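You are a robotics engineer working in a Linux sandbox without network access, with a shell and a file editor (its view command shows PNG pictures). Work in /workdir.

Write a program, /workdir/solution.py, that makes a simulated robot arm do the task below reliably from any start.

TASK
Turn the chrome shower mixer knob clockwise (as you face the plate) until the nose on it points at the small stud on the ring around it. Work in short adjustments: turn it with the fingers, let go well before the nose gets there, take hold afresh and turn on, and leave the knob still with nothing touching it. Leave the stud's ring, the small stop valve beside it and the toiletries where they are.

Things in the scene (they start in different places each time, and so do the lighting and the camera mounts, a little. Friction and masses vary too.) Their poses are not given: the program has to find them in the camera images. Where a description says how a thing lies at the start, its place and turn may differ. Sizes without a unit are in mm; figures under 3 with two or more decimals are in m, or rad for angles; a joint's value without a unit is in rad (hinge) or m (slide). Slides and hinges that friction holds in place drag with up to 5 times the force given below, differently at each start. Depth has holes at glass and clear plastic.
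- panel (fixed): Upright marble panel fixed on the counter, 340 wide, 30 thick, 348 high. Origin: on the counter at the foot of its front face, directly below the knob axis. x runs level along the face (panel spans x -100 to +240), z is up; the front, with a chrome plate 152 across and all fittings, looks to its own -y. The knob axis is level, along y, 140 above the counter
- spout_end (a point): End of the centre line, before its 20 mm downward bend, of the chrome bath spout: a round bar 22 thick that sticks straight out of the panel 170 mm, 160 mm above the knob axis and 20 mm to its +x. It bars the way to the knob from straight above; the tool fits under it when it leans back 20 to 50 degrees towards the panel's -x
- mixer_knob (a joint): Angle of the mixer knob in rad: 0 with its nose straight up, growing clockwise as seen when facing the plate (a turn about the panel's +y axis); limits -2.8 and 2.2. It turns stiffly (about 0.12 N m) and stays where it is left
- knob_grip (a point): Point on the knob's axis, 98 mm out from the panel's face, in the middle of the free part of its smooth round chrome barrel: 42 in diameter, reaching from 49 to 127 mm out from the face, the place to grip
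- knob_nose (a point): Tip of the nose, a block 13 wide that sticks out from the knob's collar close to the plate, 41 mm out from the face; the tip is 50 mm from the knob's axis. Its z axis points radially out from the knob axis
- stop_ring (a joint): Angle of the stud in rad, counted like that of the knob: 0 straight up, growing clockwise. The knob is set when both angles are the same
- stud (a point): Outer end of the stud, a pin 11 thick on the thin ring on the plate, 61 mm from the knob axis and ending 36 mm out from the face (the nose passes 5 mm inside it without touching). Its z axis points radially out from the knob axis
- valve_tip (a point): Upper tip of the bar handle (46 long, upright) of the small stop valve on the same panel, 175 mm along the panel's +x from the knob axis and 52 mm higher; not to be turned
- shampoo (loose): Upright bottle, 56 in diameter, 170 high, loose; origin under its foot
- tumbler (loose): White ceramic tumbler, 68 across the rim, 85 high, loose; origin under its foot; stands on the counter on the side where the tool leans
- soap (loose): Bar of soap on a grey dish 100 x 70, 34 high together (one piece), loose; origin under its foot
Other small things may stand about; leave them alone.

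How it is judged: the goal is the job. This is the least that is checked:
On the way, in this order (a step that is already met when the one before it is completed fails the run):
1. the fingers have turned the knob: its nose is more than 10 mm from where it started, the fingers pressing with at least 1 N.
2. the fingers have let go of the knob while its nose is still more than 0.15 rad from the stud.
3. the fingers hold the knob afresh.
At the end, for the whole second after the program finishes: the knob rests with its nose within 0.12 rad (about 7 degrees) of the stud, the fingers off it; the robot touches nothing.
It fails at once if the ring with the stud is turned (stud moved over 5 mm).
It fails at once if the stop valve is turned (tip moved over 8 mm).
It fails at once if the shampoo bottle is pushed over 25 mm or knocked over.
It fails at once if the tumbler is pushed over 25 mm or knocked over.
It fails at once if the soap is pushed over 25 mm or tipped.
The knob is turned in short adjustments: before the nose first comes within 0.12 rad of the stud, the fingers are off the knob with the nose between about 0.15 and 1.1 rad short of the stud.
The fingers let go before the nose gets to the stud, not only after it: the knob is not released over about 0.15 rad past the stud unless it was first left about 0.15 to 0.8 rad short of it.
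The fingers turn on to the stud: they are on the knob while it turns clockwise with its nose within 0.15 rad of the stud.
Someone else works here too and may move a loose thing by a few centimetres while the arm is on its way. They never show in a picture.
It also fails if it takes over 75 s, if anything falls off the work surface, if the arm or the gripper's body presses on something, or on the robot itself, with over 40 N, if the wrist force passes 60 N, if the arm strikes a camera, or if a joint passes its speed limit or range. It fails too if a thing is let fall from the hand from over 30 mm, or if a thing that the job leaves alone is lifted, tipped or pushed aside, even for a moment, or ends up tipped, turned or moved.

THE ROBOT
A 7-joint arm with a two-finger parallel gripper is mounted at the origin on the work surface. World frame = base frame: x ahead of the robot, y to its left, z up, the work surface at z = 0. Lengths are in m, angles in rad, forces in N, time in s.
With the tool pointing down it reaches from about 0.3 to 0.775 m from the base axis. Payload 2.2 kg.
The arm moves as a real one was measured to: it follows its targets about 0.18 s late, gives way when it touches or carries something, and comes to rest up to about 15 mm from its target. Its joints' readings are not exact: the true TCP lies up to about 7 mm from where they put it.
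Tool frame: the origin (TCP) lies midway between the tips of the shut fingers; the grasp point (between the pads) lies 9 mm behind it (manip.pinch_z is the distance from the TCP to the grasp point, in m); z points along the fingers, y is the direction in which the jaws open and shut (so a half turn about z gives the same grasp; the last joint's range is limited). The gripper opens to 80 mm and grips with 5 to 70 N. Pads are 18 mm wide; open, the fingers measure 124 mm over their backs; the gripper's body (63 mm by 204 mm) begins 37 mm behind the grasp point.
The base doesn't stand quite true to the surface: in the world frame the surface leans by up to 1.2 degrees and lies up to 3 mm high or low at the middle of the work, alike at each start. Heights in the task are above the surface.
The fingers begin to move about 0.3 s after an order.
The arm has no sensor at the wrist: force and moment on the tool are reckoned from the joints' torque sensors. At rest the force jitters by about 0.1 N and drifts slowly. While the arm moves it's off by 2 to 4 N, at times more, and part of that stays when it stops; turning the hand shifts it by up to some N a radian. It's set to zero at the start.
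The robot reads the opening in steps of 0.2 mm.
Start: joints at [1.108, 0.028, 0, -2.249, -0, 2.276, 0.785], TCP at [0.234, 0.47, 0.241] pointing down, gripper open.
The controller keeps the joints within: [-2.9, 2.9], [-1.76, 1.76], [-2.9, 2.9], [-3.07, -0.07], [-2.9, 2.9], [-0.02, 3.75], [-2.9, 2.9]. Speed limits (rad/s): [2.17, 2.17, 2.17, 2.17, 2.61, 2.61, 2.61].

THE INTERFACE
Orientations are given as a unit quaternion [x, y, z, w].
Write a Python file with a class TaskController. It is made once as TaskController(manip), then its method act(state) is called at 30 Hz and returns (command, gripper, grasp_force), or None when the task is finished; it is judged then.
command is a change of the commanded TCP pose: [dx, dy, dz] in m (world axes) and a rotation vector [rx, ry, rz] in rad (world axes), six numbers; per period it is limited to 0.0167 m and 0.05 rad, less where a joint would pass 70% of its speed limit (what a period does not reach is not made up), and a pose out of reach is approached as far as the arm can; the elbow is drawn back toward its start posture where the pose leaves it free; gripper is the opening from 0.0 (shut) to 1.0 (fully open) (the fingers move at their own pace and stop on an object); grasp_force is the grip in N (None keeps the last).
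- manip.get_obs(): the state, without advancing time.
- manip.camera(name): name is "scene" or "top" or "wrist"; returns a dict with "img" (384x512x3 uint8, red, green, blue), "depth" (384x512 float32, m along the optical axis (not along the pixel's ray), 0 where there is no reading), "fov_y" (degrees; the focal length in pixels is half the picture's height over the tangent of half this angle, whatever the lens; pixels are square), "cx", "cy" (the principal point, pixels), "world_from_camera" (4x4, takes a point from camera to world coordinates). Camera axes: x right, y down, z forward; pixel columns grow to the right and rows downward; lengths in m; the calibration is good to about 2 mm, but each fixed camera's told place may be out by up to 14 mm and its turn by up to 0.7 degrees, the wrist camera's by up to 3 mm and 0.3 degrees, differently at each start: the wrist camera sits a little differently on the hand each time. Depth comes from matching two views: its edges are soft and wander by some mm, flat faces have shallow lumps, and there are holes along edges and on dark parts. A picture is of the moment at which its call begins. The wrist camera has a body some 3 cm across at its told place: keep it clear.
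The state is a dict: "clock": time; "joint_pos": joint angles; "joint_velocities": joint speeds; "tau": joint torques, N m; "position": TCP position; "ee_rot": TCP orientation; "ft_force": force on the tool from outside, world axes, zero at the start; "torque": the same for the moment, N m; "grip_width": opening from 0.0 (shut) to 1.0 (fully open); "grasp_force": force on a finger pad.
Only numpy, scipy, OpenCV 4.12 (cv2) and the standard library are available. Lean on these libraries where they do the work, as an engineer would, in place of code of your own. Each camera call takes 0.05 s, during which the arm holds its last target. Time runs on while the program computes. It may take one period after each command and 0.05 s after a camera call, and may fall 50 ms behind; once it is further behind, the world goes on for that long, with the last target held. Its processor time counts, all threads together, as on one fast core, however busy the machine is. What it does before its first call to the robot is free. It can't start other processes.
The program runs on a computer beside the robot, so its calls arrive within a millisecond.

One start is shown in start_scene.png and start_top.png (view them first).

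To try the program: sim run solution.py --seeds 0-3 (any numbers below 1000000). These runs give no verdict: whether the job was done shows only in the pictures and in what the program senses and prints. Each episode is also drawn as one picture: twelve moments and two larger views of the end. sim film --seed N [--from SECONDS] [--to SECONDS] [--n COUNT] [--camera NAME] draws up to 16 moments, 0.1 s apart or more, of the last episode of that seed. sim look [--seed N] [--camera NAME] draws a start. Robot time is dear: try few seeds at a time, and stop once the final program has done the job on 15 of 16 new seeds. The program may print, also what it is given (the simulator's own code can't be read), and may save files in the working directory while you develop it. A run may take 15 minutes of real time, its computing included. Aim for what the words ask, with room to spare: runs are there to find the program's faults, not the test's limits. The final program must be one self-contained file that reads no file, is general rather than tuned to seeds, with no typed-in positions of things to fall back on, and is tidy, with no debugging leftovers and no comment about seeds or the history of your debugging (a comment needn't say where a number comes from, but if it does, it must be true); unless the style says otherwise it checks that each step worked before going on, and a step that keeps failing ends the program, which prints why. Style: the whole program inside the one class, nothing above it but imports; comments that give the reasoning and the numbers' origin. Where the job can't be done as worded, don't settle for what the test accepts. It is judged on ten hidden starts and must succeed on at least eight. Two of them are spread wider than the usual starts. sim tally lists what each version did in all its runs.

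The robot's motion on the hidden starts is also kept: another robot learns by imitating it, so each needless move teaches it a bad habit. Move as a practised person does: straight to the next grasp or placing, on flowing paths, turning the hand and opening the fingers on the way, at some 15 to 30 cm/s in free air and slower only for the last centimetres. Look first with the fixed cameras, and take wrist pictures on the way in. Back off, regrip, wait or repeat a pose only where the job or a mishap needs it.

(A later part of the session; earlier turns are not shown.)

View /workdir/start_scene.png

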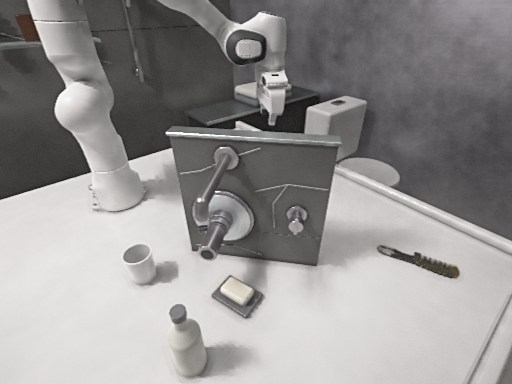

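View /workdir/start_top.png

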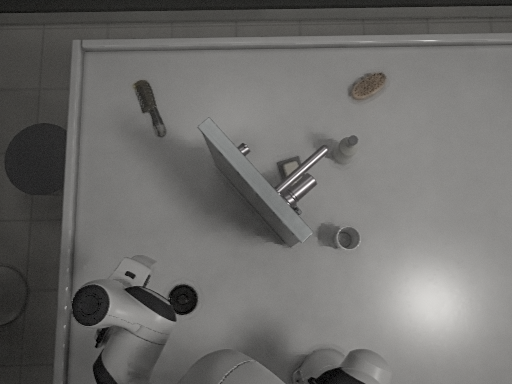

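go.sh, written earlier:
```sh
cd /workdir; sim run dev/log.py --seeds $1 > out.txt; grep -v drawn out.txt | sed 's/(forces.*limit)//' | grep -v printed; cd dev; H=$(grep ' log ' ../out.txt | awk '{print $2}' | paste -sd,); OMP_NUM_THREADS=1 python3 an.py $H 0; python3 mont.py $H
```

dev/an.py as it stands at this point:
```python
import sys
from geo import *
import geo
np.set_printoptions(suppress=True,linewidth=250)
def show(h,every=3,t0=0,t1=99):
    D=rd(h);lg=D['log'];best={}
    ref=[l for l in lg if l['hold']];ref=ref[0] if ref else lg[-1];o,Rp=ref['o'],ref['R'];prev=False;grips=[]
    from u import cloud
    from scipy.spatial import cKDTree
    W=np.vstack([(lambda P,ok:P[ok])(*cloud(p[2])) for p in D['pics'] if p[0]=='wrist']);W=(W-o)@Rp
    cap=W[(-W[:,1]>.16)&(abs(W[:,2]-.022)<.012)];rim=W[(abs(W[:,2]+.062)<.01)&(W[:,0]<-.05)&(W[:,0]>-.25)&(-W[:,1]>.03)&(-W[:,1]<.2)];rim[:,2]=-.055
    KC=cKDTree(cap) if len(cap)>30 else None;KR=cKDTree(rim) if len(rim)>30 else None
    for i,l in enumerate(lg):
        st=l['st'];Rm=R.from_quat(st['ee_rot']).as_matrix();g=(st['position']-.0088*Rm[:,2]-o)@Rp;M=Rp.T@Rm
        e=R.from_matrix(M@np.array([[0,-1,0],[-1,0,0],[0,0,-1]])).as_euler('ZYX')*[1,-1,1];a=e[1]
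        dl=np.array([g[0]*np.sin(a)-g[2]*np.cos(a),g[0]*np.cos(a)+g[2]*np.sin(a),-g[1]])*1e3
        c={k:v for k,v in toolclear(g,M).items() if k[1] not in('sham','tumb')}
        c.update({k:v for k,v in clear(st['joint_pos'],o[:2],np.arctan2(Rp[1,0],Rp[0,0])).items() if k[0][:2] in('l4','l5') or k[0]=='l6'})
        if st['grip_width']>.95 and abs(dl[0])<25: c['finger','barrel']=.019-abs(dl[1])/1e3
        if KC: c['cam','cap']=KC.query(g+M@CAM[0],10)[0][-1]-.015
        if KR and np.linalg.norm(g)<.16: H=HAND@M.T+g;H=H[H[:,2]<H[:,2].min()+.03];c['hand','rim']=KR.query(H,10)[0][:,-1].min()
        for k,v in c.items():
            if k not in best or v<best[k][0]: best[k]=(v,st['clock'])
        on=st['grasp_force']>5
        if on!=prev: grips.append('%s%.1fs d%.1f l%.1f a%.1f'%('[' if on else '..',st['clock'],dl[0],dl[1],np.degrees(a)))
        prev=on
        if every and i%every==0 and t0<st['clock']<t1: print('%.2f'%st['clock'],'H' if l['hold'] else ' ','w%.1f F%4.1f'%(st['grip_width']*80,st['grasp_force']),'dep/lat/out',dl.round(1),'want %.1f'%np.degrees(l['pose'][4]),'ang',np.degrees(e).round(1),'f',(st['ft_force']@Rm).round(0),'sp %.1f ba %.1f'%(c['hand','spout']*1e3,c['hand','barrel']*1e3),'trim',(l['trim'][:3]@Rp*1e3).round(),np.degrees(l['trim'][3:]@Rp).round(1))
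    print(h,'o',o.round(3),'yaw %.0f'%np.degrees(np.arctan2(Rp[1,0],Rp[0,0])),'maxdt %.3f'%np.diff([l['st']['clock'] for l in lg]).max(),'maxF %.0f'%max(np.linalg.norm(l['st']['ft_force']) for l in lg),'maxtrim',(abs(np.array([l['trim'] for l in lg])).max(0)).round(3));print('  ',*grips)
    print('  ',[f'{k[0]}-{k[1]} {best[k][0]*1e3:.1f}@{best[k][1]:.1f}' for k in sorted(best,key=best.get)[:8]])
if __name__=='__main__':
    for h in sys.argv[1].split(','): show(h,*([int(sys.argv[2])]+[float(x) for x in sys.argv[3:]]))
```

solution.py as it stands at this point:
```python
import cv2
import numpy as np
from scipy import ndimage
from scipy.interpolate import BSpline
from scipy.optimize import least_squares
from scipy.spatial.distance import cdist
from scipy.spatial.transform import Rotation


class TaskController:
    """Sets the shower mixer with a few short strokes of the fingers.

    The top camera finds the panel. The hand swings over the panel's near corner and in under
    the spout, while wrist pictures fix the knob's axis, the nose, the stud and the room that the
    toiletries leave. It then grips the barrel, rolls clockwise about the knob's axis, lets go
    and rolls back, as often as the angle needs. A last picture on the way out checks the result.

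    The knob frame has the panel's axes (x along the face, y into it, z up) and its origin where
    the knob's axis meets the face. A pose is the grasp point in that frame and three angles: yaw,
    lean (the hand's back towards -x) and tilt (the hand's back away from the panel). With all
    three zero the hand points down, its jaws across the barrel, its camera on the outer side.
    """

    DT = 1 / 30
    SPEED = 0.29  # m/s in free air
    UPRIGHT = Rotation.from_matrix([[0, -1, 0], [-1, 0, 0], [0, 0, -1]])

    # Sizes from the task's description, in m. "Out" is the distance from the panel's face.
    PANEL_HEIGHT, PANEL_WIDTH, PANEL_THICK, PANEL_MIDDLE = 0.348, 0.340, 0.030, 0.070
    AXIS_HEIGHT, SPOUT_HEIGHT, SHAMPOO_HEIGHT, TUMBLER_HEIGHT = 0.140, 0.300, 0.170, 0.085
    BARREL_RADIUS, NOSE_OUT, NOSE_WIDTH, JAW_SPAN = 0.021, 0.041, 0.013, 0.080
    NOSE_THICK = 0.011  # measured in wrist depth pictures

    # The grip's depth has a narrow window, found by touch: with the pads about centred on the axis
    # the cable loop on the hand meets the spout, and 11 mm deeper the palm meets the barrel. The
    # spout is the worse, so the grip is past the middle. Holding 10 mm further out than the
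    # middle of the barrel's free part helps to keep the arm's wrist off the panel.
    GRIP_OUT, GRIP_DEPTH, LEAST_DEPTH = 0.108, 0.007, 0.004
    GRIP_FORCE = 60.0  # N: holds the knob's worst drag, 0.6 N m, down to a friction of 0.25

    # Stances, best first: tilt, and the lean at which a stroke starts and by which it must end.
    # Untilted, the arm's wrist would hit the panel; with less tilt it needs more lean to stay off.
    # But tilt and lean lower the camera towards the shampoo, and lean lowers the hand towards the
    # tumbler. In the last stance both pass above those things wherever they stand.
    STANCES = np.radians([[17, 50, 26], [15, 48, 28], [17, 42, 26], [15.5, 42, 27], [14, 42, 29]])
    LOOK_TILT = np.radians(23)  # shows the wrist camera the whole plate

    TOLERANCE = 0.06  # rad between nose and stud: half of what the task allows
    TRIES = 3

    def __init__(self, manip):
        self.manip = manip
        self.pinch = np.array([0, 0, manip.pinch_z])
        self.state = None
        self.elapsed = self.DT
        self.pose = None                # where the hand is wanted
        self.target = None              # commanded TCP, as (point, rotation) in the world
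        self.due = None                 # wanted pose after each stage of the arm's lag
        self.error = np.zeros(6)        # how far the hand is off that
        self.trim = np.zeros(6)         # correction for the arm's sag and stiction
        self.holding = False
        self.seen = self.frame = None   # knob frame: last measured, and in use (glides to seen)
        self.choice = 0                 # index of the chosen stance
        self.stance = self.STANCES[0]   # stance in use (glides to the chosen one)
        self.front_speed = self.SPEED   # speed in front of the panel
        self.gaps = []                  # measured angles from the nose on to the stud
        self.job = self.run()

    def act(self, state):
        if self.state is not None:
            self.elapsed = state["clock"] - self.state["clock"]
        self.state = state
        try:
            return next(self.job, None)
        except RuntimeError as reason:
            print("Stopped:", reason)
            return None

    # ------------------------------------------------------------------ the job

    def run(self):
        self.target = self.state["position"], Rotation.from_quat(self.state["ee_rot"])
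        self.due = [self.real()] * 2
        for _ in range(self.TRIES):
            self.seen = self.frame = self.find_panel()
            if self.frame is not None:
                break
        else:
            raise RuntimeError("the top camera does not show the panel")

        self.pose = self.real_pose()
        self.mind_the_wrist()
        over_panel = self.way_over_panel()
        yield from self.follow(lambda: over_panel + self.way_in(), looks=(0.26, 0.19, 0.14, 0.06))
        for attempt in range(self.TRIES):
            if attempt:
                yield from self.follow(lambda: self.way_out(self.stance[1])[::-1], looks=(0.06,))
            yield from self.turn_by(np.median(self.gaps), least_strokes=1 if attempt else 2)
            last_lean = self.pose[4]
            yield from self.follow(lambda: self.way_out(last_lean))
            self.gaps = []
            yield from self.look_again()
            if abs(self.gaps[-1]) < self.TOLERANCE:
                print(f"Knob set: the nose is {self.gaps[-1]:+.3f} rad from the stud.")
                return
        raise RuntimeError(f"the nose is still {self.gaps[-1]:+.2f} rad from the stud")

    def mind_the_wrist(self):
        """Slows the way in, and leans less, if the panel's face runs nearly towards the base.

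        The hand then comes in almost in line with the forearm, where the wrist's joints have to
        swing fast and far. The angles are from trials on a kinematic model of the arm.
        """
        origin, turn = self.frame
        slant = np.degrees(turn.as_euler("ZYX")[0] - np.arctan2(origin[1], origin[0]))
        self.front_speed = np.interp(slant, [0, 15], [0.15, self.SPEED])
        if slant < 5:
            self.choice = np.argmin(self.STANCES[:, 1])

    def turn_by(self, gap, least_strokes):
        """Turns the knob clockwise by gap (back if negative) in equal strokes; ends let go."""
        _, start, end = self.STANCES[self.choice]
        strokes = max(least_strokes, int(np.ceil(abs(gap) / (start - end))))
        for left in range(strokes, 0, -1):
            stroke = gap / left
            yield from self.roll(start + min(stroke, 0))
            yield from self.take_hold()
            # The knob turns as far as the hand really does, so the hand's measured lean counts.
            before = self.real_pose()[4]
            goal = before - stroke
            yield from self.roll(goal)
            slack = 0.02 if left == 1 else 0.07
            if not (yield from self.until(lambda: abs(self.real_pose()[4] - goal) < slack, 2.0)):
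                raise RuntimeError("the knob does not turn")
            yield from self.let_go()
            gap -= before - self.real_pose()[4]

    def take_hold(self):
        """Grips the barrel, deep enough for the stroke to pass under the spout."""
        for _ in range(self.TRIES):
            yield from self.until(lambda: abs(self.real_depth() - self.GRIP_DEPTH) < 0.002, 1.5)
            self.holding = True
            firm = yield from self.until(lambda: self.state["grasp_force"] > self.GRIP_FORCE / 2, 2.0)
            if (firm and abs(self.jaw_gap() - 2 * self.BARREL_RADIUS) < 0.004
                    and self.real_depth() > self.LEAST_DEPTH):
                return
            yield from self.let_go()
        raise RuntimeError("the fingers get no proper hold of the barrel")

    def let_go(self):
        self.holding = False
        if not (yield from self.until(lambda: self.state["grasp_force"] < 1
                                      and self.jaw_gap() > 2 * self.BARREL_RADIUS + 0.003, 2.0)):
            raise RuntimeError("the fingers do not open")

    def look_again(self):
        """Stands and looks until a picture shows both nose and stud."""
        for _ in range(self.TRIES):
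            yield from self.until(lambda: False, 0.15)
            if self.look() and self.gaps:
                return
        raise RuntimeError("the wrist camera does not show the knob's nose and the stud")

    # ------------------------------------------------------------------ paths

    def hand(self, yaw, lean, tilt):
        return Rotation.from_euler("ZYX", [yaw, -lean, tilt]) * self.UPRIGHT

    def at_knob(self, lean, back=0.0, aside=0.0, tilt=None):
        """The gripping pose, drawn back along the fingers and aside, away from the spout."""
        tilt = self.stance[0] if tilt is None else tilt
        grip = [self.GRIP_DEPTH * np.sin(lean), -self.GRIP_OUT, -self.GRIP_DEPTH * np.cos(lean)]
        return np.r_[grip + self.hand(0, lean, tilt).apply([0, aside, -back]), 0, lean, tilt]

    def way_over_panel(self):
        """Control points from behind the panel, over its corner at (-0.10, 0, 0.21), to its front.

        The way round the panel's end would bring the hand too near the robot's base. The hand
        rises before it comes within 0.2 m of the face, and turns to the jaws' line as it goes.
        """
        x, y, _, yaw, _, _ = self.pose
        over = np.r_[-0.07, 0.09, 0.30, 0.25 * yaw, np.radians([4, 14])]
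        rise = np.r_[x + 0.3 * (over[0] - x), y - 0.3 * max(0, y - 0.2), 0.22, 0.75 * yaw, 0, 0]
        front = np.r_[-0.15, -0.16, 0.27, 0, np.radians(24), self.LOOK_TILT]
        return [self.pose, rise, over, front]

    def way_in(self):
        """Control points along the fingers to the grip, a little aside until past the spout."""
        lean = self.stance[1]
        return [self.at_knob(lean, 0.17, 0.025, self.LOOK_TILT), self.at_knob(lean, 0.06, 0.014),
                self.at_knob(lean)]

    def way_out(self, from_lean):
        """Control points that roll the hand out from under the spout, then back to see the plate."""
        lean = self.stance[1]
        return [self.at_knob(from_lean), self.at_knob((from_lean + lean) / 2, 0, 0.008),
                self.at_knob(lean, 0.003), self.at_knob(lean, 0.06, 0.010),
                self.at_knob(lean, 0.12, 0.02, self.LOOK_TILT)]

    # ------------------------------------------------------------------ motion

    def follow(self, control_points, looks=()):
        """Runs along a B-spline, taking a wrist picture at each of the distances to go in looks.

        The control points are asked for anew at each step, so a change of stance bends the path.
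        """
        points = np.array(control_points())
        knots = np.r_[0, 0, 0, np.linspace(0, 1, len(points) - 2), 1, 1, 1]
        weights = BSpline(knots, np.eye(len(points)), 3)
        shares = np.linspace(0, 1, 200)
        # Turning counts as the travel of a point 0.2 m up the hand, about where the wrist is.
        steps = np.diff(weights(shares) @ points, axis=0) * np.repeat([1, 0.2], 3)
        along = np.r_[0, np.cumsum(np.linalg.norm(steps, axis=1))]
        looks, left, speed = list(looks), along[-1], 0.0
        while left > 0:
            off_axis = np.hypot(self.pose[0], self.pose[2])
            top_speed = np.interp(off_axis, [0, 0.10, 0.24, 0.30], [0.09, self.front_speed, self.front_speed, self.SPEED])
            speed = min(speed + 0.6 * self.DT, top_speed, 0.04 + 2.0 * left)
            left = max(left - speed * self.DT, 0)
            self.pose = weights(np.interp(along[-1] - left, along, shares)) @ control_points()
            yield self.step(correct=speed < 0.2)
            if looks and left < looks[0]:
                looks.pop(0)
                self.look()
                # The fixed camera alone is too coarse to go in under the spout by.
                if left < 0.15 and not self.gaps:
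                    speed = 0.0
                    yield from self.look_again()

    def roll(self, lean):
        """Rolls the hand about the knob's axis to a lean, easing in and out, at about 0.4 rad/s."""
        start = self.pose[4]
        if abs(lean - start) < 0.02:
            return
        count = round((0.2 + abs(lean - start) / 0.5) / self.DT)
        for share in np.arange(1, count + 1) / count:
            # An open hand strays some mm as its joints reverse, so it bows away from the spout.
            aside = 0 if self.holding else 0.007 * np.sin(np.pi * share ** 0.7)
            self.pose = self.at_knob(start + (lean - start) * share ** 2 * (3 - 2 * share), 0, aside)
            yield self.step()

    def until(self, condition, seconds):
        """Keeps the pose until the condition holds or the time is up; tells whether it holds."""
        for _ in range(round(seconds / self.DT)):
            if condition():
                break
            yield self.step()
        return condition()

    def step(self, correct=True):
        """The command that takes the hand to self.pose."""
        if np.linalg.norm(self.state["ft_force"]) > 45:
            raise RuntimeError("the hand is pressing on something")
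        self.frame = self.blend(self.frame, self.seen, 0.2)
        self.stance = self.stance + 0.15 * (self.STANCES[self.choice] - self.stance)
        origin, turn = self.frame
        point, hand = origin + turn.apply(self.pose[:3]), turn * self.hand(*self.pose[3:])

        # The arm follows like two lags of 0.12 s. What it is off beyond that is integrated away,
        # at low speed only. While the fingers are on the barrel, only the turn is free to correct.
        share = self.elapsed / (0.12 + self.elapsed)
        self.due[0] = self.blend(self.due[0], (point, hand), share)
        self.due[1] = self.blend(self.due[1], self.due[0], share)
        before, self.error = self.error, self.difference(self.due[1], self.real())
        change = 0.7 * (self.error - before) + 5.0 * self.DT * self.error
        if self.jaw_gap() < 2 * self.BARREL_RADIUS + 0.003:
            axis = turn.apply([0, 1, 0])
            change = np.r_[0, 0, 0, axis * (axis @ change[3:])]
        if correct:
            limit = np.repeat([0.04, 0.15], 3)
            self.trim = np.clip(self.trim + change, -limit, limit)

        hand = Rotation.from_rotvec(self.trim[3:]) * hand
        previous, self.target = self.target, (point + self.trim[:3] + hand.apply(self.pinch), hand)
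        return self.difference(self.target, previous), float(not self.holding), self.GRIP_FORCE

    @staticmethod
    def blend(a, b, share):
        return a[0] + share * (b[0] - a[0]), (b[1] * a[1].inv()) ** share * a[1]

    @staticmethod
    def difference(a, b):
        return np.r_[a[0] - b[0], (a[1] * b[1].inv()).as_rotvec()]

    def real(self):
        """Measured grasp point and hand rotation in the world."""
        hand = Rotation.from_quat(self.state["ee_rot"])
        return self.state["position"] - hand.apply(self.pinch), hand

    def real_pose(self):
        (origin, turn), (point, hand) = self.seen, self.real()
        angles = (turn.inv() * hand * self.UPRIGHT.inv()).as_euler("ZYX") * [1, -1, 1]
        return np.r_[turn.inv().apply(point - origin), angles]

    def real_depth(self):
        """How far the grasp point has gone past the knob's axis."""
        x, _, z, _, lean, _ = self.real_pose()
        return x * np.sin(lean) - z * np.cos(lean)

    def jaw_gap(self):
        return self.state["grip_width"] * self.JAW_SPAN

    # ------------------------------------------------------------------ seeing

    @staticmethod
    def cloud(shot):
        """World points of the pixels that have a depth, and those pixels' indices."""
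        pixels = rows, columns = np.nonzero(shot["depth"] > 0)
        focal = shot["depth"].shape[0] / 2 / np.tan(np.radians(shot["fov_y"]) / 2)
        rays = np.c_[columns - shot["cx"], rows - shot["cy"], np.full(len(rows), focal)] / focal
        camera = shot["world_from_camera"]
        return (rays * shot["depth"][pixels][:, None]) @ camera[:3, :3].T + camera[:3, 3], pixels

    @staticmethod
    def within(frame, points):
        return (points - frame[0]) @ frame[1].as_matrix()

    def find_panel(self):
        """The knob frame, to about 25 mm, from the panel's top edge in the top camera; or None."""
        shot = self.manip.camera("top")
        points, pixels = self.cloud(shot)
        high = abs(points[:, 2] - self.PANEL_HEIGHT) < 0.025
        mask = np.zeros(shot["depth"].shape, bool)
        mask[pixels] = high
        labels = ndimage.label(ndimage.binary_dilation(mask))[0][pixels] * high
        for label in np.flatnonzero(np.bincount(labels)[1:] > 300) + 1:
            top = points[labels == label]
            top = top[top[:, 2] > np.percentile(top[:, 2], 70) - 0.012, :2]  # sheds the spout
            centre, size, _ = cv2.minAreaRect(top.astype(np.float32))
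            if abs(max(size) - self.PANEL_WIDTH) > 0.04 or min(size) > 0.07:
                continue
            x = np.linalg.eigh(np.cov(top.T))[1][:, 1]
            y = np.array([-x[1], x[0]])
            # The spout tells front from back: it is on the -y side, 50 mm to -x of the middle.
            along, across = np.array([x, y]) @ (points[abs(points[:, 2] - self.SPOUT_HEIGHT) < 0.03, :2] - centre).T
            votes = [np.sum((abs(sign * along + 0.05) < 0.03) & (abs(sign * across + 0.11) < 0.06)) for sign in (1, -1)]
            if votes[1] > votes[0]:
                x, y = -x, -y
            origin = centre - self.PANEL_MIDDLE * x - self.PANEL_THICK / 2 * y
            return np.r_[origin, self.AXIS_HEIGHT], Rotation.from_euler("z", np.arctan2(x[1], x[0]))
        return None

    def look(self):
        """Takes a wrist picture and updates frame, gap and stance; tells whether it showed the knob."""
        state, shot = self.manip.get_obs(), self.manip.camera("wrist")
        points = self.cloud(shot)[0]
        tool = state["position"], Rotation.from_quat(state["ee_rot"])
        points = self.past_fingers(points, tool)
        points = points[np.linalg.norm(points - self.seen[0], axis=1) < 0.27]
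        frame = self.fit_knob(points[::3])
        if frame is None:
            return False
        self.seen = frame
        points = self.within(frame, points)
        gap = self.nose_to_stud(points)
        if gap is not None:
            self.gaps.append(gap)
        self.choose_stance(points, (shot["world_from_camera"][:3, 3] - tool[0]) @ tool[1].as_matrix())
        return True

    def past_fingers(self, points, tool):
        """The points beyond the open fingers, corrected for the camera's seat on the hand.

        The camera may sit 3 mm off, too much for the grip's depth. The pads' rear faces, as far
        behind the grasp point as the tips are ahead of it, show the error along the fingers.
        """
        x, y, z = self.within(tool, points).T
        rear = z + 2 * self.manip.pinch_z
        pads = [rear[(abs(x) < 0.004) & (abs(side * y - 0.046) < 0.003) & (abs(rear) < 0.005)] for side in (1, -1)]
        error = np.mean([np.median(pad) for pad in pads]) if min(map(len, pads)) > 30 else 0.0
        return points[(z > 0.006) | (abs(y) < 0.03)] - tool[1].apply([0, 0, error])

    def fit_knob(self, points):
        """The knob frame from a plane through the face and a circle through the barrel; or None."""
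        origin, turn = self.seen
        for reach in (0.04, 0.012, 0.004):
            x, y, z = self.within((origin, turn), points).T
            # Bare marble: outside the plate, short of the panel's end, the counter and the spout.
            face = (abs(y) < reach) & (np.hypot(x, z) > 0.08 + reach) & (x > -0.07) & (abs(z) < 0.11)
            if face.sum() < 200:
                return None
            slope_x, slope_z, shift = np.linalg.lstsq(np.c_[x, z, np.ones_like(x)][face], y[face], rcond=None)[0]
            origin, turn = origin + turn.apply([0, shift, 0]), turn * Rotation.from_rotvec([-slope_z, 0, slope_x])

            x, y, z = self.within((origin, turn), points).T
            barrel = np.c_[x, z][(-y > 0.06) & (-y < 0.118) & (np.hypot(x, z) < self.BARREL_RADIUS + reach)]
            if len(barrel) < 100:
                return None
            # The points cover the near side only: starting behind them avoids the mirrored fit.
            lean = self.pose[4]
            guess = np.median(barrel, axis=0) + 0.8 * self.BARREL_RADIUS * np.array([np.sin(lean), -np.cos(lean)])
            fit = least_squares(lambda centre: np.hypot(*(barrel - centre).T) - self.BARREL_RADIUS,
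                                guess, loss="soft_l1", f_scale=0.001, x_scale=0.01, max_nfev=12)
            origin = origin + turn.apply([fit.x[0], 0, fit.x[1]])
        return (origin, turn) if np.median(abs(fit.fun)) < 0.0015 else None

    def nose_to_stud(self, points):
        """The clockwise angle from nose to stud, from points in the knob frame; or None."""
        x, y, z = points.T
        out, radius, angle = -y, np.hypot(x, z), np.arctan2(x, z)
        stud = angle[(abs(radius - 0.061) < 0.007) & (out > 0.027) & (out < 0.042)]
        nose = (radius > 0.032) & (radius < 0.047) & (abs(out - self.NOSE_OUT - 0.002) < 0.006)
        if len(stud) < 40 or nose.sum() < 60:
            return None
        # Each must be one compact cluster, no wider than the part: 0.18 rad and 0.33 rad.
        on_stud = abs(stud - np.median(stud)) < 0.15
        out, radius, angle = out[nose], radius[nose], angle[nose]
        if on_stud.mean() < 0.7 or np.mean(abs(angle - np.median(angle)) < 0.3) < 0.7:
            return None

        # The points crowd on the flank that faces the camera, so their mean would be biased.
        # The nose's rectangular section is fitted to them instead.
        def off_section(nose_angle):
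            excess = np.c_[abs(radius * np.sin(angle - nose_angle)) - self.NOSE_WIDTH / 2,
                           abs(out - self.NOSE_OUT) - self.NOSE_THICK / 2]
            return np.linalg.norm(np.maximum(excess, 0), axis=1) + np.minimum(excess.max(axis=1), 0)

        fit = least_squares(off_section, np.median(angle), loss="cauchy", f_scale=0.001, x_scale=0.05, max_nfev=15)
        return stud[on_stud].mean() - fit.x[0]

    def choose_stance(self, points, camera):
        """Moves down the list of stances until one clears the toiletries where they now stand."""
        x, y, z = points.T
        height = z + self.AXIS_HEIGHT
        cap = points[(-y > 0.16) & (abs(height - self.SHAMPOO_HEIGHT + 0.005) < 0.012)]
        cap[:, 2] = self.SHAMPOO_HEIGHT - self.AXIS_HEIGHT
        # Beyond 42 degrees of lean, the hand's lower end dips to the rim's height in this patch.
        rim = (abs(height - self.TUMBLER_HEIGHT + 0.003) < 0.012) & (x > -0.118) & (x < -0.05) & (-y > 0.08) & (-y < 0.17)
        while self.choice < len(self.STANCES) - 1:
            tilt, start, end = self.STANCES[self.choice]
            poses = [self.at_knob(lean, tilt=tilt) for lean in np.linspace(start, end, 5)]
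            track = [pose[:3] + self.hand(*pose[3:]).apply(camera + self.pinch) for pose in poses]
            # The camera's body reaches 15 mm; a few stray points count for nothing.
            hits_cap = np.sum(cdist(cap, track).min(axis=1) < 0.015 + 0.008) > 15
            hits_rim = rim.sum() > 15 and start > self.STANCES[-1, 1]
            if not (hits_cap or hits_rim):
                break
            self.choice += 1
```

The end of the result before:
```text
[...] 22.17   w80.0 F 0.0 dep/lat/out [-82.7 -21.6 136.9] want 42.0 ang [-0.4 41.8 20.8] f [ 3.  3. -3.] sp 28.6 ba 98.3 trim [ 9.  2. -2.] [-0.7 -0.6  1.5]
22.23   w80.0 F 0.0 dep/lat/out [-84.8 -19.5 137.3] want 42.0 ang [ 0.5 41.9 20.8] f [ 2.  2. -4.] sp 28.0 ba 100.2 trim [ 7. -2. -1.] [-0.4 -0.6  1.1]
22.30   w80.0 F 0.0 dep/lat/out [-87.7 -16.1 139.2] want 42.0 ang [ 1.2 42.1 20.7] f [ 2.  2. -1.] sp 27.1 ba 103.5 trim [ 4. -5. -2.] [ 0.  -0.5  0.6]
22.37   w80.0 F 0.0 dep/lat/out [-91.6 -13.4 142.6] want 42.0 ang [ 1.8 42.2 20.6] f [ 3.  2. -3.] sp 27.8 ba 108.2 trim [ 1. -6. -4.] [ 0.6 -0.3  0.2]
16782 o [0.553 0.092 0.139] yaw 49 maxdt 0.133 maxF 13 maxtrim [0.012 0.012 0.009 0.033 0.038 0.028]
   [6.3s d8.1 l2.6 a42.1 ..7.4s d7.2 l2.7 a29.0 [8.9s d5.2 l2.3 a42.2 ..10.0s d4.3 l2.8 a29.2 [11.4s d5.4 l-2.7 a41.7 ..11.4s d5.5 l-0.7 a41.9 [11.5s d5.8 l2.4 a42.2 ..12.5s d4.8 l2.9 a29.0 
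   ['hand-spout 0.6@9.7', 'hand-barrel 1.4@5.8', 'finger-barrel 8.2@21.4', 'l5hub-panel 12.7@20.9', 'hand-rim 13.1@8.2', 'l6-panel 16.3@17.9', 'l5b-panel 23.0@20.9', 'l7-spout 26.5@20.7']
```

```bash
cd /workdir; python3 - <<'E'
s=open('solution.py').read()
def rep(a,b):
    global s
    assert a in s,a
    s=s.replace(a,b)
a=s.index("        # The arm follows like");b=s.index("        if self.jaw_gap() < 2 * self.BARREL_RADIUS + 0.003:\n            axis")
s=s[:a]+'''        # The arm trails a moving target by about 0.24 s in all, modelled as a chain of short lags.
        # What it is off beyond that goes to a PI correction (higher gains ring), at low speed
        # only. While the fingers are on the barrel, only the turn about it is free to correct.
        share, due = self.elapsed / (0.24 / len(self.due) + self.elapsed), (point, hand)
        for stage, lagging in enumerate(self.due):
            due = self.due[stage] = self.blend(lagging, due, share)
        before, self.error = self.error, self.difference(due, self.real())
        change = 0.3 * (self.error - before) + 3.0 * self.DT * self.error
'''+s[b:]
rep("[self.real()] * 2","[self.real()] * 4")
rep("0.108, 0.007, 0.004","0.108, 0.0075, 0.0045")
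rep("0.007 * np.sin(np.pi * share ** 0.7)","0.005 * np.sin(np.pi * share ** 0.7)")
rep("self.at_knob(lean, 0.06, 0.014)","self.at_knob(lean, 0.06, 0.018)")
rep("self.at_knob(lean, 0.06, 0.010)","self.at_knob(lean, 0.06, 0.018)")
rep("lean) / 2, 0, 0.008)","lean) / 2, 0, 0.006)")
rep("self.at_knob(lean, 0.003)","self.at_knob(lean)")
rep('''            yield from self.roll(goal)
''','''            yield from self.roll(goal - 0.02 * np.sign(stroke))  # stiction holds it that much short
''')
rep('''self.real_depth() > self.LEAST_DEPTH):
                return
''','''self.real_depth() > self.LEAST_DEPTH):
                # The jaws have centred the hand on the barrel, better than the camera can.
                x, _, z, _, lean, _ = self.real_pose()
                jaws = np.array([np.cos(lean), 0, np.sin(lean)])
                origin, turn = self.seen
                self.seen = origin + turn.apply(jaws * (jaws @ [x, 0, z])), turn
                return
''')
open('solution.py','w').write(s)
s=open('dev/an.py').read()
s=s.replace("ref=[l for l in lg if l['hold']];ref=ref[0] if ref else lg[-1]","ref=[l for l in lg if l['st']['grasp_force']>50];ref=ref[5] if ref else lg[-1]").replace("on=st['grasp_force']>5","on=st['grasp_force']>30")
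open('dev/an.py','w').write(s)
E
bash dev/go.sh 5-7; cd dev;  python3 an.py 95986 3 3.9 8.2 | cut -c1-190; python3 an.py 16782 3 19.8 24 | cut -c1-190
```

```text
seed 5: ran (19.73 s)
  peaks : {'wrist_N': 5.96, 'joint_speed': 0.43}
    log 31595
    look 3.17 True [1.468] 0 [561.8 187.2 136. ]
    look 3.45 True [1.451] 0 [560.3 189.  136.2]
    look 3.67 True [1.456] 0 [559.9 190.9 136.5]
    look 4.05 True [1.444] 0 [559.8 192.6 138.1]
    look 18.33 True [-0.013] 0 [560.2 192.4 136.8]
    Knob set: the nose is -0.013 rad from the stud.
seed 6: ran (24.03 s)
  peaks : {'wrist_N': 6.8, 'joint_speed': 0.32}
    log 16782
    look 3.37 True [1.487] 2 [554.   88.3 136.8]
    look 3.65 True [1.478] 2 [552.7  89.9 136.1]
    look 3.90 True [1.469] 2 [552.7  91.2 137.2]
    look 4.28 True [1.46] 2 [553.2  92.2 138.8]
    look 22.63 True [0.02] 2 [553.6  92.1 137.6]
    Knob set: the nose is +0.020 rad from the stud.
seed 7: ran (22.97 s)
  peaks : {'wrist_N': 9.65, 'joint_speed': 0.44}
    log 95986
    look 3.10 True [1.284] 2 [464.5 177.4 135.5]
    look 3.38 True [1.303] 4 [462.6 178.7 135.8]
    look 3.60 True [1.312] 4 [462.  179.7 136.4]
    look 3.98 True [1.3] 4 [462.1 180.8 138.4]
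    look 21.57 True [0.005] 4 [461.9 180.5 137.5]
    Knob set: the nose is +0.005 rad from the stud.
3 run
31595 o [0.561 0.194 0.14 ] yaw 46 maxdt 0.133 maxF 14 maxtrim [0.011 0.008 0.006 0.021 0.035 0.016]
   [5.8s d8.3 l-0.0 a50.6 ..7.1s d7.7 l0.9 a29.3 [8.8s d7.5 l0.1 a49.8 ..10.1s d6.8 l1.1 a29.0 [11.9s d7.4 l0.2 a49.8 ..13.2s d6.7 l1.2 a29.2 [15.0s d7.5 l0.2 a49.8 ..16.4s d6.8 l1.2 a29.6
   ['hand-barrel 2.4@7.7', 'hand-spout 3.2@13.0', 'finger-barrel 4.2@17.6', 'l5hub-panel 9.3@13.4', 'l6-panel 16.1@13.4', 'l5b-panel 20.3@13.5', 'l7-spout 32.8@7.3', 'hand-rim 33.2@4.9']
16782 o [0.554 0.093 0.14 ] yaw 49 maxdt 0.133 maxF 12 maxtrim [0.008 0.007 0.005 0.023 0.033 0.019]
   [6.5s d7.4 l-0.0 a42.4 ..7.6s d7.0 l0.6 a27.9 [9.1s d8.9 l0.1 a41.9 ..10.2s d8.3 l0.9 a27.8 [11.9s d7.0 l0.1 a42.0 ..13.0s d6.5 l0.8 a28.0 [14.6s d8.1 l0.2 a41.9 ..15.6s d7.5 l0.9 a28.0 [17.2s d8.0 l0.3 a41.9 ..18.2s d7.4 l0.9 a28.3 [19.8s d8.1 l0.3 a41.9 ..20.9s d7.6 l0.9 a28.6
   ['hand-barrel 1.4@8.9', 'hand-spout 2.7@8.1', 'finger-barrel 3.1@21.8', 'hand-rim 12.8@5.2', 'l5hub-panel 13.3@15.8', 'l6-panel 16.2@15.8', 'l5b-panel 23.4@15.8', 'l5hub-spout 30.1@10.4']
95986 o [0.462 0.181 0.139] yaw 45 maxdt 0.133 maxF 16 maxtrim [0.011 0.008 0.009 0.021 0.032 0.016]
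   [5.7s d9.2 l0.0 a42.1 ..6.7s d8.9 l0.9 a29.3 [8.2s d8.3 l0.1 a41.8 ..9.2s d8.0 l0.8 a29.3 [10.7s d7.0 l0.1 a41.8 ..11.7s d6.8 l0.9 a29.4 [13.6s d6.4 l0.1 a42.0 ..14.6s d6.2 l0.9 a29.7 [16.2s d10.2 l0.2 a41.9 ..17.2s d9.9 l1.0 a29.8 [18.7s d7.0 l0.2 a41.7 ..19.8s d6.7 l1.0 a29.9
   ['cam-cap -0.8@15.5', 'hand-spout 2.2@20.2', 'hand-barrel 2.3@15.9', 'finger-barrel 7.1@20.7', 'l6-panel 11.6@6.9', 'l5hub-panel 13.0@20.0', 'hand-rim 14.8@5.7', 'l5hub-spout 23.1@6.9']
3.95   w80.0 F 0.0 dep/lat/out [-89.4 -13.6 142.2] want 42.2 ang [-1.8 41.1 19.2] f [ 2.  4. -3.] sp 26.0 ba 106.9 trim [-3. -2.  2.] [-0.3 -0.2 -0.3]
4.10   w80.0 F 0.0 dep/lat/out [-59.9 -13.4 128.6] want 42.1 ang [-1.4 41.2 17.4] f [ 1.  4. -2.] sp 13.2 ba 74.8 trim [-6. -3.  3.] [-0.4 -0.4 -0.1]
4.20   w80.0 F 0.0 dep/lat/out [-47.2 -15.6 121.7] want 42.1 ang [-1.  40.9 16.7] f [ 2.  6. -3.] sp 16.6 ba 60.8 trim [-5. -5.  4.] [-0.7 -0.9 -0.1]
4.30   w80.0 F 0.0 dep/lat/out [-38.7 -15.7 117.2] want 42.1 ang [-0.8 41.1 16.1] f [ 1.  5. -4.] sp 18.3 ba 51.5 trim [-4. -7.  4.] [-0.9 -1.1 -0.1]
4.40   w80.0 F 0.0 dep/lat/out [-31.6 -12.9 114.5] want 42.0 ang [-0.6 41.5 15.4] f [ 1.  6. -2.] sp 17.8 ba 44.1 trim [-2. -8.  3.] [-1.  -1.2 -0.1]
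4.50   w80.0 F 0.0 dep/lat/out [-24.3  -9.  113.1] want 42.0 ang [-0.4 41.9 14.9] f [ 1.  4. -3.] sp 16.2 ba 36.7 trim [ 0. -8.  2.] [-1.1 -1.2 -0.1]
4.60   w80.0 F 0.0 dep/lat/out [-16.4  -5.6 112. ] want 42.0 ang [-0.2 42.  14.5] f [ 1.  5. -3.] sp 14.0 ba 28.9 trim [ 1. -9. -0.] [-1.1 -1.2 -0.1]
4.70   w80.0 F 0.0 dep/lat/out [ -8.4  -3.6 110.8] want 42.0 ang [-0.1 42.  14.3] f [ 0.  4. -4.] sp 11.5 ba 20.8 trim [ 2. -8. -1.] [-1.1 -1.2 -0.1]
4.80   w80.0 F 0.0 dep/lat/out [ -1.1  -2.6 109.7] want 42.0 ang [ 0.1 41.9 14.2] f [ 1.  4. -6.] sp 11.3 ba 13.5 trim [ 2. -8. -1.] [-1.1 -1.2 -0.2]
4.90   w80.0 F 0.0 dep/lat/out [  4.   -2.6 109.2] want 42.0 ang [ 0.1 41.8 14.1] f [ 1.  5. -3.] sp 12.2 ba 8.5 trim [ 3. -8. -1.] [-1.1 -1.3 -0.2]
5.00 H w80.0 F 0.0 dep/lat/out [  6.3  -2.7 109.5] want 42.0 ang [ 0.1 41.8 14.1] f [ 1.  4. -4.] sp 12.9 ba 6.3 trim [ 3. -8. -0.] [-1.2 -1.4 -0.3]
5.10 H w80.0 F 0.0 dep/lat/out [  6.6  -2.4 110.3] want 42.0 ang [ 0.  41.9 14.1] f [ 1.  4. -4.] sp 12.8 ba 6.2 trim [ 4. -7.  0.] [-1.2 -1.4 -0.3]
5.20 H w80.0 F 0.0 dep/lat/out [  6.7  -2.  110.9] want 42.0 ang [-0. 42. 14.] f [ 0.  5. -4.] sp 12.6 ba 6.3 trim [ 4. -6.  0.] [-1.2 -1.4 -0.3]
5.30 H w78.8 F 0.0 dep/lat/out [  7.1  -1.7 110.7] want 42.0 ang [-0.1 42.  14. ] f [ 0.  6. -4.] sp 12.4 ba 5.8 trim [ 4. -5.  0.] [-1.2 -1.4 -0.3]
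5.40 H w70.8 F 0.0 dep/lat/out [  7.8  -1.3 109.9] want 42.0 ang [-0.1 42.  14. ] f [ 1.  5. -3.] sp 12.2 ba 5.0 trim [ 4. -5.  1.] [-1.2 -1.4 -0.2]
5.50 H w61.1 F 0.0 dep/lat/out [  8.4  -1.  109.1] want 42.0 ang [-0.1 42.  14. ] f [ 0.  6. -2.] sp 12.1 ba 4.3 trim [ 4. -4.  1.] [-1.2 -1.4 -0.2]
5.60 H w51.2 F 0.0 dep/lat/out [  8.8  -0.8 108.6] want 42.0 ang [-0.1 42.  14. ] f [-0.  6. -2.] sp 12.0 ba 3.8 trim [ 4. -4.  1.] [-1.2 -1.4 -0.2]
5.70 H w41.2 F 6.4 dep/lat/out [  9.1  -0.3 108.6] want 42.0 ang [-0.2 42.1 14.1] f [ 0. -4. -2.] sp 11.7 ba 3.6 trim [ 4. -4.  2.] [-1.2 -1.4 -0.2]
5.80 H w40.3 F60.0 dep/lat/out [  9.1   0.1 108.6] want 41.2 ang [-0.2 42.2 14.1] f [-3.  6. -7.] sp 11.5 ba 3.6 trim [ 4. -4.  2.] [-1.2 -1.3 -0.2]
5.90 H w40.3 F60.0 dep/lat/out [  9.2   0.1 108.6] want 39.1 ang [-0.3 42.2 14.2] f [ -6.   6. -10.] sp 11.6 ba 3.5 trim [ 4. -4.  2.] [-1.2 -1.  -0.2]
6.00 H w40.3 F60.0 dep/lat/out [  9.1   0.  108.6] want 36.3 ang [ 0.1 41.9 13.8] f [-1.  4. -5.] sp 11.1 ba 3.6 trim [ 4. -4.  2.] [-1.2 -0.6 -0.2]
6.10 H w40.3 F60.1 dep/lat/out [  9.1   0.1 108.7] want 33.3 ang [ 0.1 40.4 13.8] f [-1.  4. -5.] sp 9.1 ba 3.6 trim [ 4. -4.  2.] [-1.2 -0.1 -0.2]
6.20 H w40.3 F60.1 dep/lat/out [  9.    0.2 108.9] want 30.6 ang [ 0.2 37.7 14. ] f [-2.  4. -2.] sp 7.4 ba 3.6 trim [ 4. -4.  2.] [-1.2  0.  -0.2]
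6.30 H w40.3 F60.1 dep/lat/out [  9.    0.4 109.1] want 28.9 ang [ 0.2 34.6 14.1] f [-2.  5. -4.] sp 6.4 ba 3.6 trim [ 4. -4.  2.] [-1.2 -0.1 -0.2]
6.40   w40.3 F60.1 dep/lat/out [  8.9   0.6 109.2] want 28.5 ang [ 0.2 31.9 14.1] f [-2.  4. -4.] sp 5.2 ba 3.7 trim [ 4. -4.  2.] [-1.2 -0.2 -0.2]
6.50   w40.3 F60.1 dep/lat/out [  8.9   0.7 109.3] want 28.5 ang [ 0.1 30.2 14. ] f [-1.  4. -5.] sp 4.6 ba 3.8 trim [ 4. -4.  2.] [-1.2 -0.3 -0.2]
6.60   w40.3 F60.0 dep/lat/out [  8.9   0.8 109.3] want 28.5 ang [ 0.1 29.6 13.8] f [-1.  5. -8.] sp 4.6 ba 3.8 trim [ 4. -4.  2.] [-1.2 -0.2 -0.2]
6.70   w40.3 F60.0 dep/lat/out [  8.9   0.8 109.3] want 28.5 ang [ 0.1 29.4 13.8] f [-1.  4. -7.] sp 4.7 ba 3.8 trim [ 4. -4.  2.] [-1.2 -0.  -0.2]
6.80   w46.6 F 0.0 dep/lat/out [  8.9   0.9 109.7] want 28.6 ang [ 0.4 29.1 13.4] f [ 2.  4. -3.] sp 4.7 ba 3.9 trim [ 4. -4.  2.] [-1.1  0.1 -0.2]
6.90   w56.0 F 0.0 dep/lat/out [  9.    1.1 109.9] want 29.9 ang [ 0.7 28.9 13.1] f [ 2.  3. -2.] sp 4.7 ba 3.9 trim [ 3. -3.  2.] [-0.8  0.1 -0.3]
7.00   w66.0 F 0.0 dep/lat/out [  9.1   1.3 110. ] want 32.3 ang [ 0.6 29.  13.1] f [ 2.  4. -3.] sp 4.7 ba 3.9 trim [ 2. -3.  2.] [-0.6  0.  -0.4]
7.10   w75.7 F 0.0 dep/lat/out [  8.8   1.2 110.9] want 35.3 ang [ 0.  29.5 13.5] f [ 2.  4. -3.] sp 4.3 ba 4.5 trim [ 0. -2.  1.] [-0.5 -0.4 -0.3]
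7.20   w79.5 F 0.0 dep/lat/out [  8.7   1.6 111.9] want 38.2 ang [-0.6 31.4 13.8] f [-0.  4. -3.] sp 4.0 ba 4.8 trim [-2. -0.  0.] [-0.5 -0.6  0.1]
7.30   w80.0 F 0.0 dep/lat/out [  8.8   0.3 112. ] want 40.6 ang [-0.9 34.1 13.9] f [ 1.  3. -2.] sp 6.2 ba 4.8 trim [-3.  1.  0.] [-0.5 -0.6  0.4]
7.40   w80.0 F 0.0 dep/lat/out [  8.6  -1.8 111.1] want 41.9 ang [-0.9 36.8 14.1] f [-1.  4. -3.] sp 8.6 ba 4.7 trim [-3.  2.  0.] [-0.5 -0.6  0.6]
7.50 H w80.0 F 0.0 dep/lat/out [  8.   -3.2 110.6] want 42.0 ang [-0.6 39.  14.1] f [ 1.  5. -3.] sp 10.5 ba 5.0 trim [-2.  2.  1.] [-0.6 -0.6  0.7]
7.60 H w80.0 F 0.0 dep/lat/out [  7.6  -3.  110.7] want 42.0 ang [-0.2 40.3 14. ] f [ 2.  4. -3.] sp 11.5 ba 5.4 trim [-2.  3.  1.] [-0.5 -0.7  0.7]
7.70 H w80.0 F 0.0 dep/lat/out [  7.7  -2.2 110.2] want 42.0 ang [ 0.2 40.8 13.8] f [ 1.  3. -3.] sp 11.3 ba 5.1 trim [-1.  4.  2.] [-0.5 -0.9  0.6]
7.80 H w78.8 F 0.0 dep/lat/out [  8.3  -1.  108.7] want 42.0 ang [ 0.4 41.  13.8] f [ 1.  3. -2.] sp 10.6 ba 4.3 trim [-2.  4.  2.] [-0.4 -1.2  0.5]
7.90 H w70.8 F 0.0 dep/lat/out [  8.8   0.  107.5] want 42.0 ang [ 0.4 41.2 13.8] f [ 1.  5. -3.] sp 10.0 ba 3.7 trim [-2.  3.  2.] [-0.4 -1.3  0.4]
8.00 H w61.1 F 0.0 dep/lat/out [  8.9   0.5 107.3] want 42.0 ang [ 0.4 41.4 13.8] f [ 1.  5. -3.] sp 9.8 ba 3.4 trim [-3.  3.  2.] [-0.3 -1.5  0.4]
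8.10 H w51.2 F 0.0 dep/lat/out [  8.7   0.4 108. ] want 42.0 ang [ 0.3 41.6 13.8] f [ 2.  6. -2.] sp 10.1 ba 4.0 trim [-3.  3.  3.] [-0.3 -1.6  0.3]
95986 o [0.462 0.181 0.139] yaw 45 maxdt 0.133 maxF 16 maxtrim [0.011 0.008 0.009 0.021 0.032 0.016]
   [5.7s d9.2 l0.0 a42.1 ..6.7s d8.9 l0.9 a29.3 [8.2s d8.3 l0.1 a41.8 ..9.2s d8.0 l0.8 a29.3 [10.7s d7.0 l0.1 a41.8 ..11.7s d6.8 l0.9 a29.4 [13.6s d6.4 l0.1 a42.0 ..14.6s d6.2 l0.9 a29.7 [16
   ['cam-cap -0.8@15.5', 'hand-spout 2.2@20.2', 'hand-barrel 2.3@15.9', 'finger-barrel 7.1@20.7', 'l6-panel 11.6@6.9', 'l5hub-panel 13.0@20.0', 'hand-rim 14.8@5.7', 'l5hub-spout 23.1@6.9']
19.90 H w40.7 F60.0 dep/lat/out [  8.2   0.3 107.9] want 40.0 ang [ 0.1 41.9 17. ] f [ 4.  0. -5.] sp 10.7 ba 3.7 trim [-2.  3. -2.] [-0.7 -1.4 -0.1]
20.00 H w40.7 F60.0 dep/lat/out [  8.2   0.3 107.9] want 37.4 ang [ 0.1 41.9 17. ] f [ 4.  0. -5.] sp 10.7 ba 3.7 trim [-2.  3. -2.] [-0.7 -1.  -0.1]
20.10 H w40.7 F60.0 dep/lat/out [  8.2   0.2 107.8] want 34.4 ang [ 0.1 41.6 16.9] f [ 6. -3. -4.] sp 10.5 ba 3.6 trim [-2.  3. -2.] [-0.7 -0.3 -0.1]
20.20 H w40.7 F60.0 dep/lat/out [  8.1   0.3 107.9] want 31.5 ang [ 0.2 39.7 16.8] f [ 7. -3. -5.] sp 8.4 ba 3.7 trim [-2.  3. -2.] [-0.7  0.4 -0.1]
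20.30 H w40.7 F60.0 dep/lat/out [  8.    0.5 108. ] want 29.2 ang [ 0.2 36.6 16.6] f [ 6.  1. -6.] sp 7.2 ba 3.9 trim [-2.  3. -2.] [-0.7  0.7 -0.1]
20.40 H w40.7 F60.0 dep/lat/out [  7.9   0.7 108.2] want 27.9 ang [ 0.3 33.3 16.2] f [ 4.  1. -5.] sp 5.7 ba 4.1 trim [-2.  3. -2.] [-0.7  0.7 -0.1]
20.50 H w40.7 F60.0 dep/lat/out [  7.8   0.8 108.4] want 27.8 ang [ 0.2 30.7 15.8] f [ 6.  3. -7.] sp 4.3 ba 4.3 trim [-2.  3. -2.] [-0.7  0.5 -0.1]
20.60   w40.7 F60.0 dep/lat/out [  7.7   0.9 108.5] want 27.8 ang [ 0.2 29.3 15.6] f [ 7.  3. -7.] sp 4.4 ba 4.5 trim [-2.  3. -2.] [-0.7  0.5 -0.1]
20.70   w40.7 F60.0 dep/lat/out [  7.7   0.9 108.5] want 27.8 ang [ 0.1 28.9 15.6] f [ 7.  2. -5.] sp 4.6 ba 4.5 trim [-2.  3. -2.] [-0.7  0.7 -0.1]
20.80   w40.7 F60.0 dep/lat/out [  7.7   0.9 108.5] want 27.8 ang [ 0.1 28.7 15.6] f [ 7.  2. -5.] sp 4.7 ba 4.5 trim [-2.  3. -2.] [-0.7  1.  -0.1]
20.90   w44.1 F 0.0 dep/lat/out [  7.7   0.5 108.2] want 27.8 ang [ 0.2 28.5 15.6] f [ 5.  4. -3.] sp 5.1 ba 4.4 trim [-2.  3. -2.] [-0.7  1.1 -0.1]
21.00   w53.1 F 0.0 dep/lat/out [  8.2  -0.6 107.1] want 29.0 ang [ 0.4 28.1 15.8] f [ 4.  4. -3.] sp 6.3 ba 3.8 trim [-2.  2. -1.] [-0.4  1.1 -0.1]
21.10   w63.0 F 0.0 dep/lat/out [  8.3  -0.8 106.6] want 31.7 ang [ 0.4 28.  15.9] f [ 5.  5. -3.] sp 6.7 ba 3.5 trim [-2.  2. -1.] [-0.1  0.9 -0.1]
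21.20   w73.0 F 0.0 dep/lat/out [  8.1  -1.  106.9] want 34.7 ang [ 0.3 28.1 16. ] f [ 4.  5. -2.] sp 6.4 ba 3.8 trim [-2.  1. -1.] [ 0.1  0.3 -0. ]
21.30   w79.0 F 0.0 dep/lat/out [  7.2   0.  107.7] want 37.5 ang [-0.2 29.6 16.4] f [ 5.  2. -3.] sp 4.7 ba 4.7 trim [-3.  1. -1.] [ 0.2 -0.4  0.2]
21.40   w79.8 F 0.0 dep/lat/out [  5.9  -0.3 108.7] want 39.6 ang [-0.5 32.4 16.9] f [ 3.  3. -4.] sp 5.1 ba 6.1 trim [-3.  1. -2.] [ 0.2 -0.7  0.3]
21.50   w80.0 F 0.0 dep/lat/out [  3.2  -3.7 111.1] want 40.8 ang [-0.7 35.4 17.2] f [ 2.  2. -4.] sp 5.6 ba 9.3 trim [-3.  2. -1.] [ 0.  -0.9  0.5]
21.60   w80.0 F 0.0 dep/lat/out [ -1.9  -8.6 114.7] want 41.4 ang [-0.7 37.7 17.3] f [ 6.  2. -2.] sp 7.3 ba 15.2 trim [-2.  4. -0.] [-0.1 -1.   0.7]
21.70   w80.0 F 0.0 dep/lat/out [ -8.5 -12.8 119. ] want 41.7 ang [-0.6 39.3 17.5] f [ 4.  2. -3.] sp 10.0 ba 22.7 trim [-2.  5.  2.] [-0.2 -1.1  0.7]
21.80   w80.0 F 0.0 dep/lat/out [-17.6 -15.5 123.1] want 41.9 ang [-0.4 40.3 17.7] f [ 4.  4. -0.] sp 11.6 ba 32.6 trim [-1.  7.  4.] [-0.3 -1.1  0.7]
21.90   w80.0 F 0.0 dep/lat/out [-30.6 -15.8 127.1] want 42.0 ang [-0.2 41.1 18.2] f [ 3.  4. -2.] sp 12.6 ba 46.2 trim [-1.  9.  5.] [-0.4 -1.2  0.6]
22.00   w80.0 F 0.0 dep/lat/out [-46.7 -13.7 131.1] want 42.0 ang [-0.4 41.8 18.8] f [ 4.  2. -1.] sp 11.8 ba 62.7 trim [-1.  9.  4.] [-0.5 -1.1  0.7]
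22.10   w80.0 F 0.0 dep/lat/out [-62.6 -11.8 134.6] want 42.0 ang [-0.7 42.4 19.6] f [ 1.  0. -3.] sp 12.0 ba 78.8 trim [-2.  9.  2.] [-0.6 -0.8  0.8]
22.20   w80.0 F 0.0 dep/lat/out [-75.4 -12.8 136.8] want 42.0 ang [-0.7 42.5 20.2] f [ 3.  1. -4.] sp 19.2 ba 91.5 trim [-1.  9. -0.] [-0.6 -0.6  1. ]
22.30   w80.0 F 0.0 dep/lat/out [-83.9 -16.3 137.8] want 42.0 ang [-0.3 42.3 20.7] f [ 2.  2. -2.] sp 26.2 ba 99.8 trim [-0.  6. -1.] [-0.6 -0.5  1.1]
22.40   w80.0 F 0.0 dep/lat/out [-89.2 -19.2 139.3] want 42.0 ang [ 0.1 42.1 21.1] f [ 3.  4. -2.] sp 30.9 ba 105.1 trim [ 0.  4. -1.] [-0.5 -0.5  1.1]
22.50   w80.0 F 0.0 dep/lat/out [-94.2 -20.  141.7] want 42.0 ang [ 0.6 42.1 21.3] f [ 2.  4. -2.] sp 34.4 ba 110.4 trim [ 1.  1. -1.] [-0.3 -0.5  0.9]
22.60   w80.0 F 0.0 dep/lat/out [-99.4 -19.1 145. ] want 42.0 ang [ 1.1 42.2 21.4] f [ 4.  5. -1.] sp 37.3 ba 116.3 trim [ 1. -1. -1.] [-0.  -0.4  0.7]
16782 o [0.554 0.093 0.14 ] yaw 49 maxdt 0.133 maxF 12 maxtrim [0.008 0.007 0.005 0.023 0.033 0.019]
   [6.5s d7.4 l-0.0 a42.4 ..7.6s d7.0 l0.6 a27.9 [9.1s d8.9 l0.1 a41.9 ..10.2s d8.3 l0.9 a27.8 [11.9s d7.0 l0.1 a42.0 ..13.0s d6.5 l0.8 a28.0 [14.6s d8.1 l0.2 a41.9 ..15.6s d7.5 l0.9 a28.0 [
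   ['hand-barrel 1.4@8.9', 'hand-spout 2.7@8.1', 'finger-barrel 3.1@21.8', 'hand-rim 12.8@5.2', 'l5hub-panel 13.3@15.8', 'l6-panel 16.2@15.8', 'l5b-panel 23.4@15.8', 'l5hub-spout 30.1@10.4']
```

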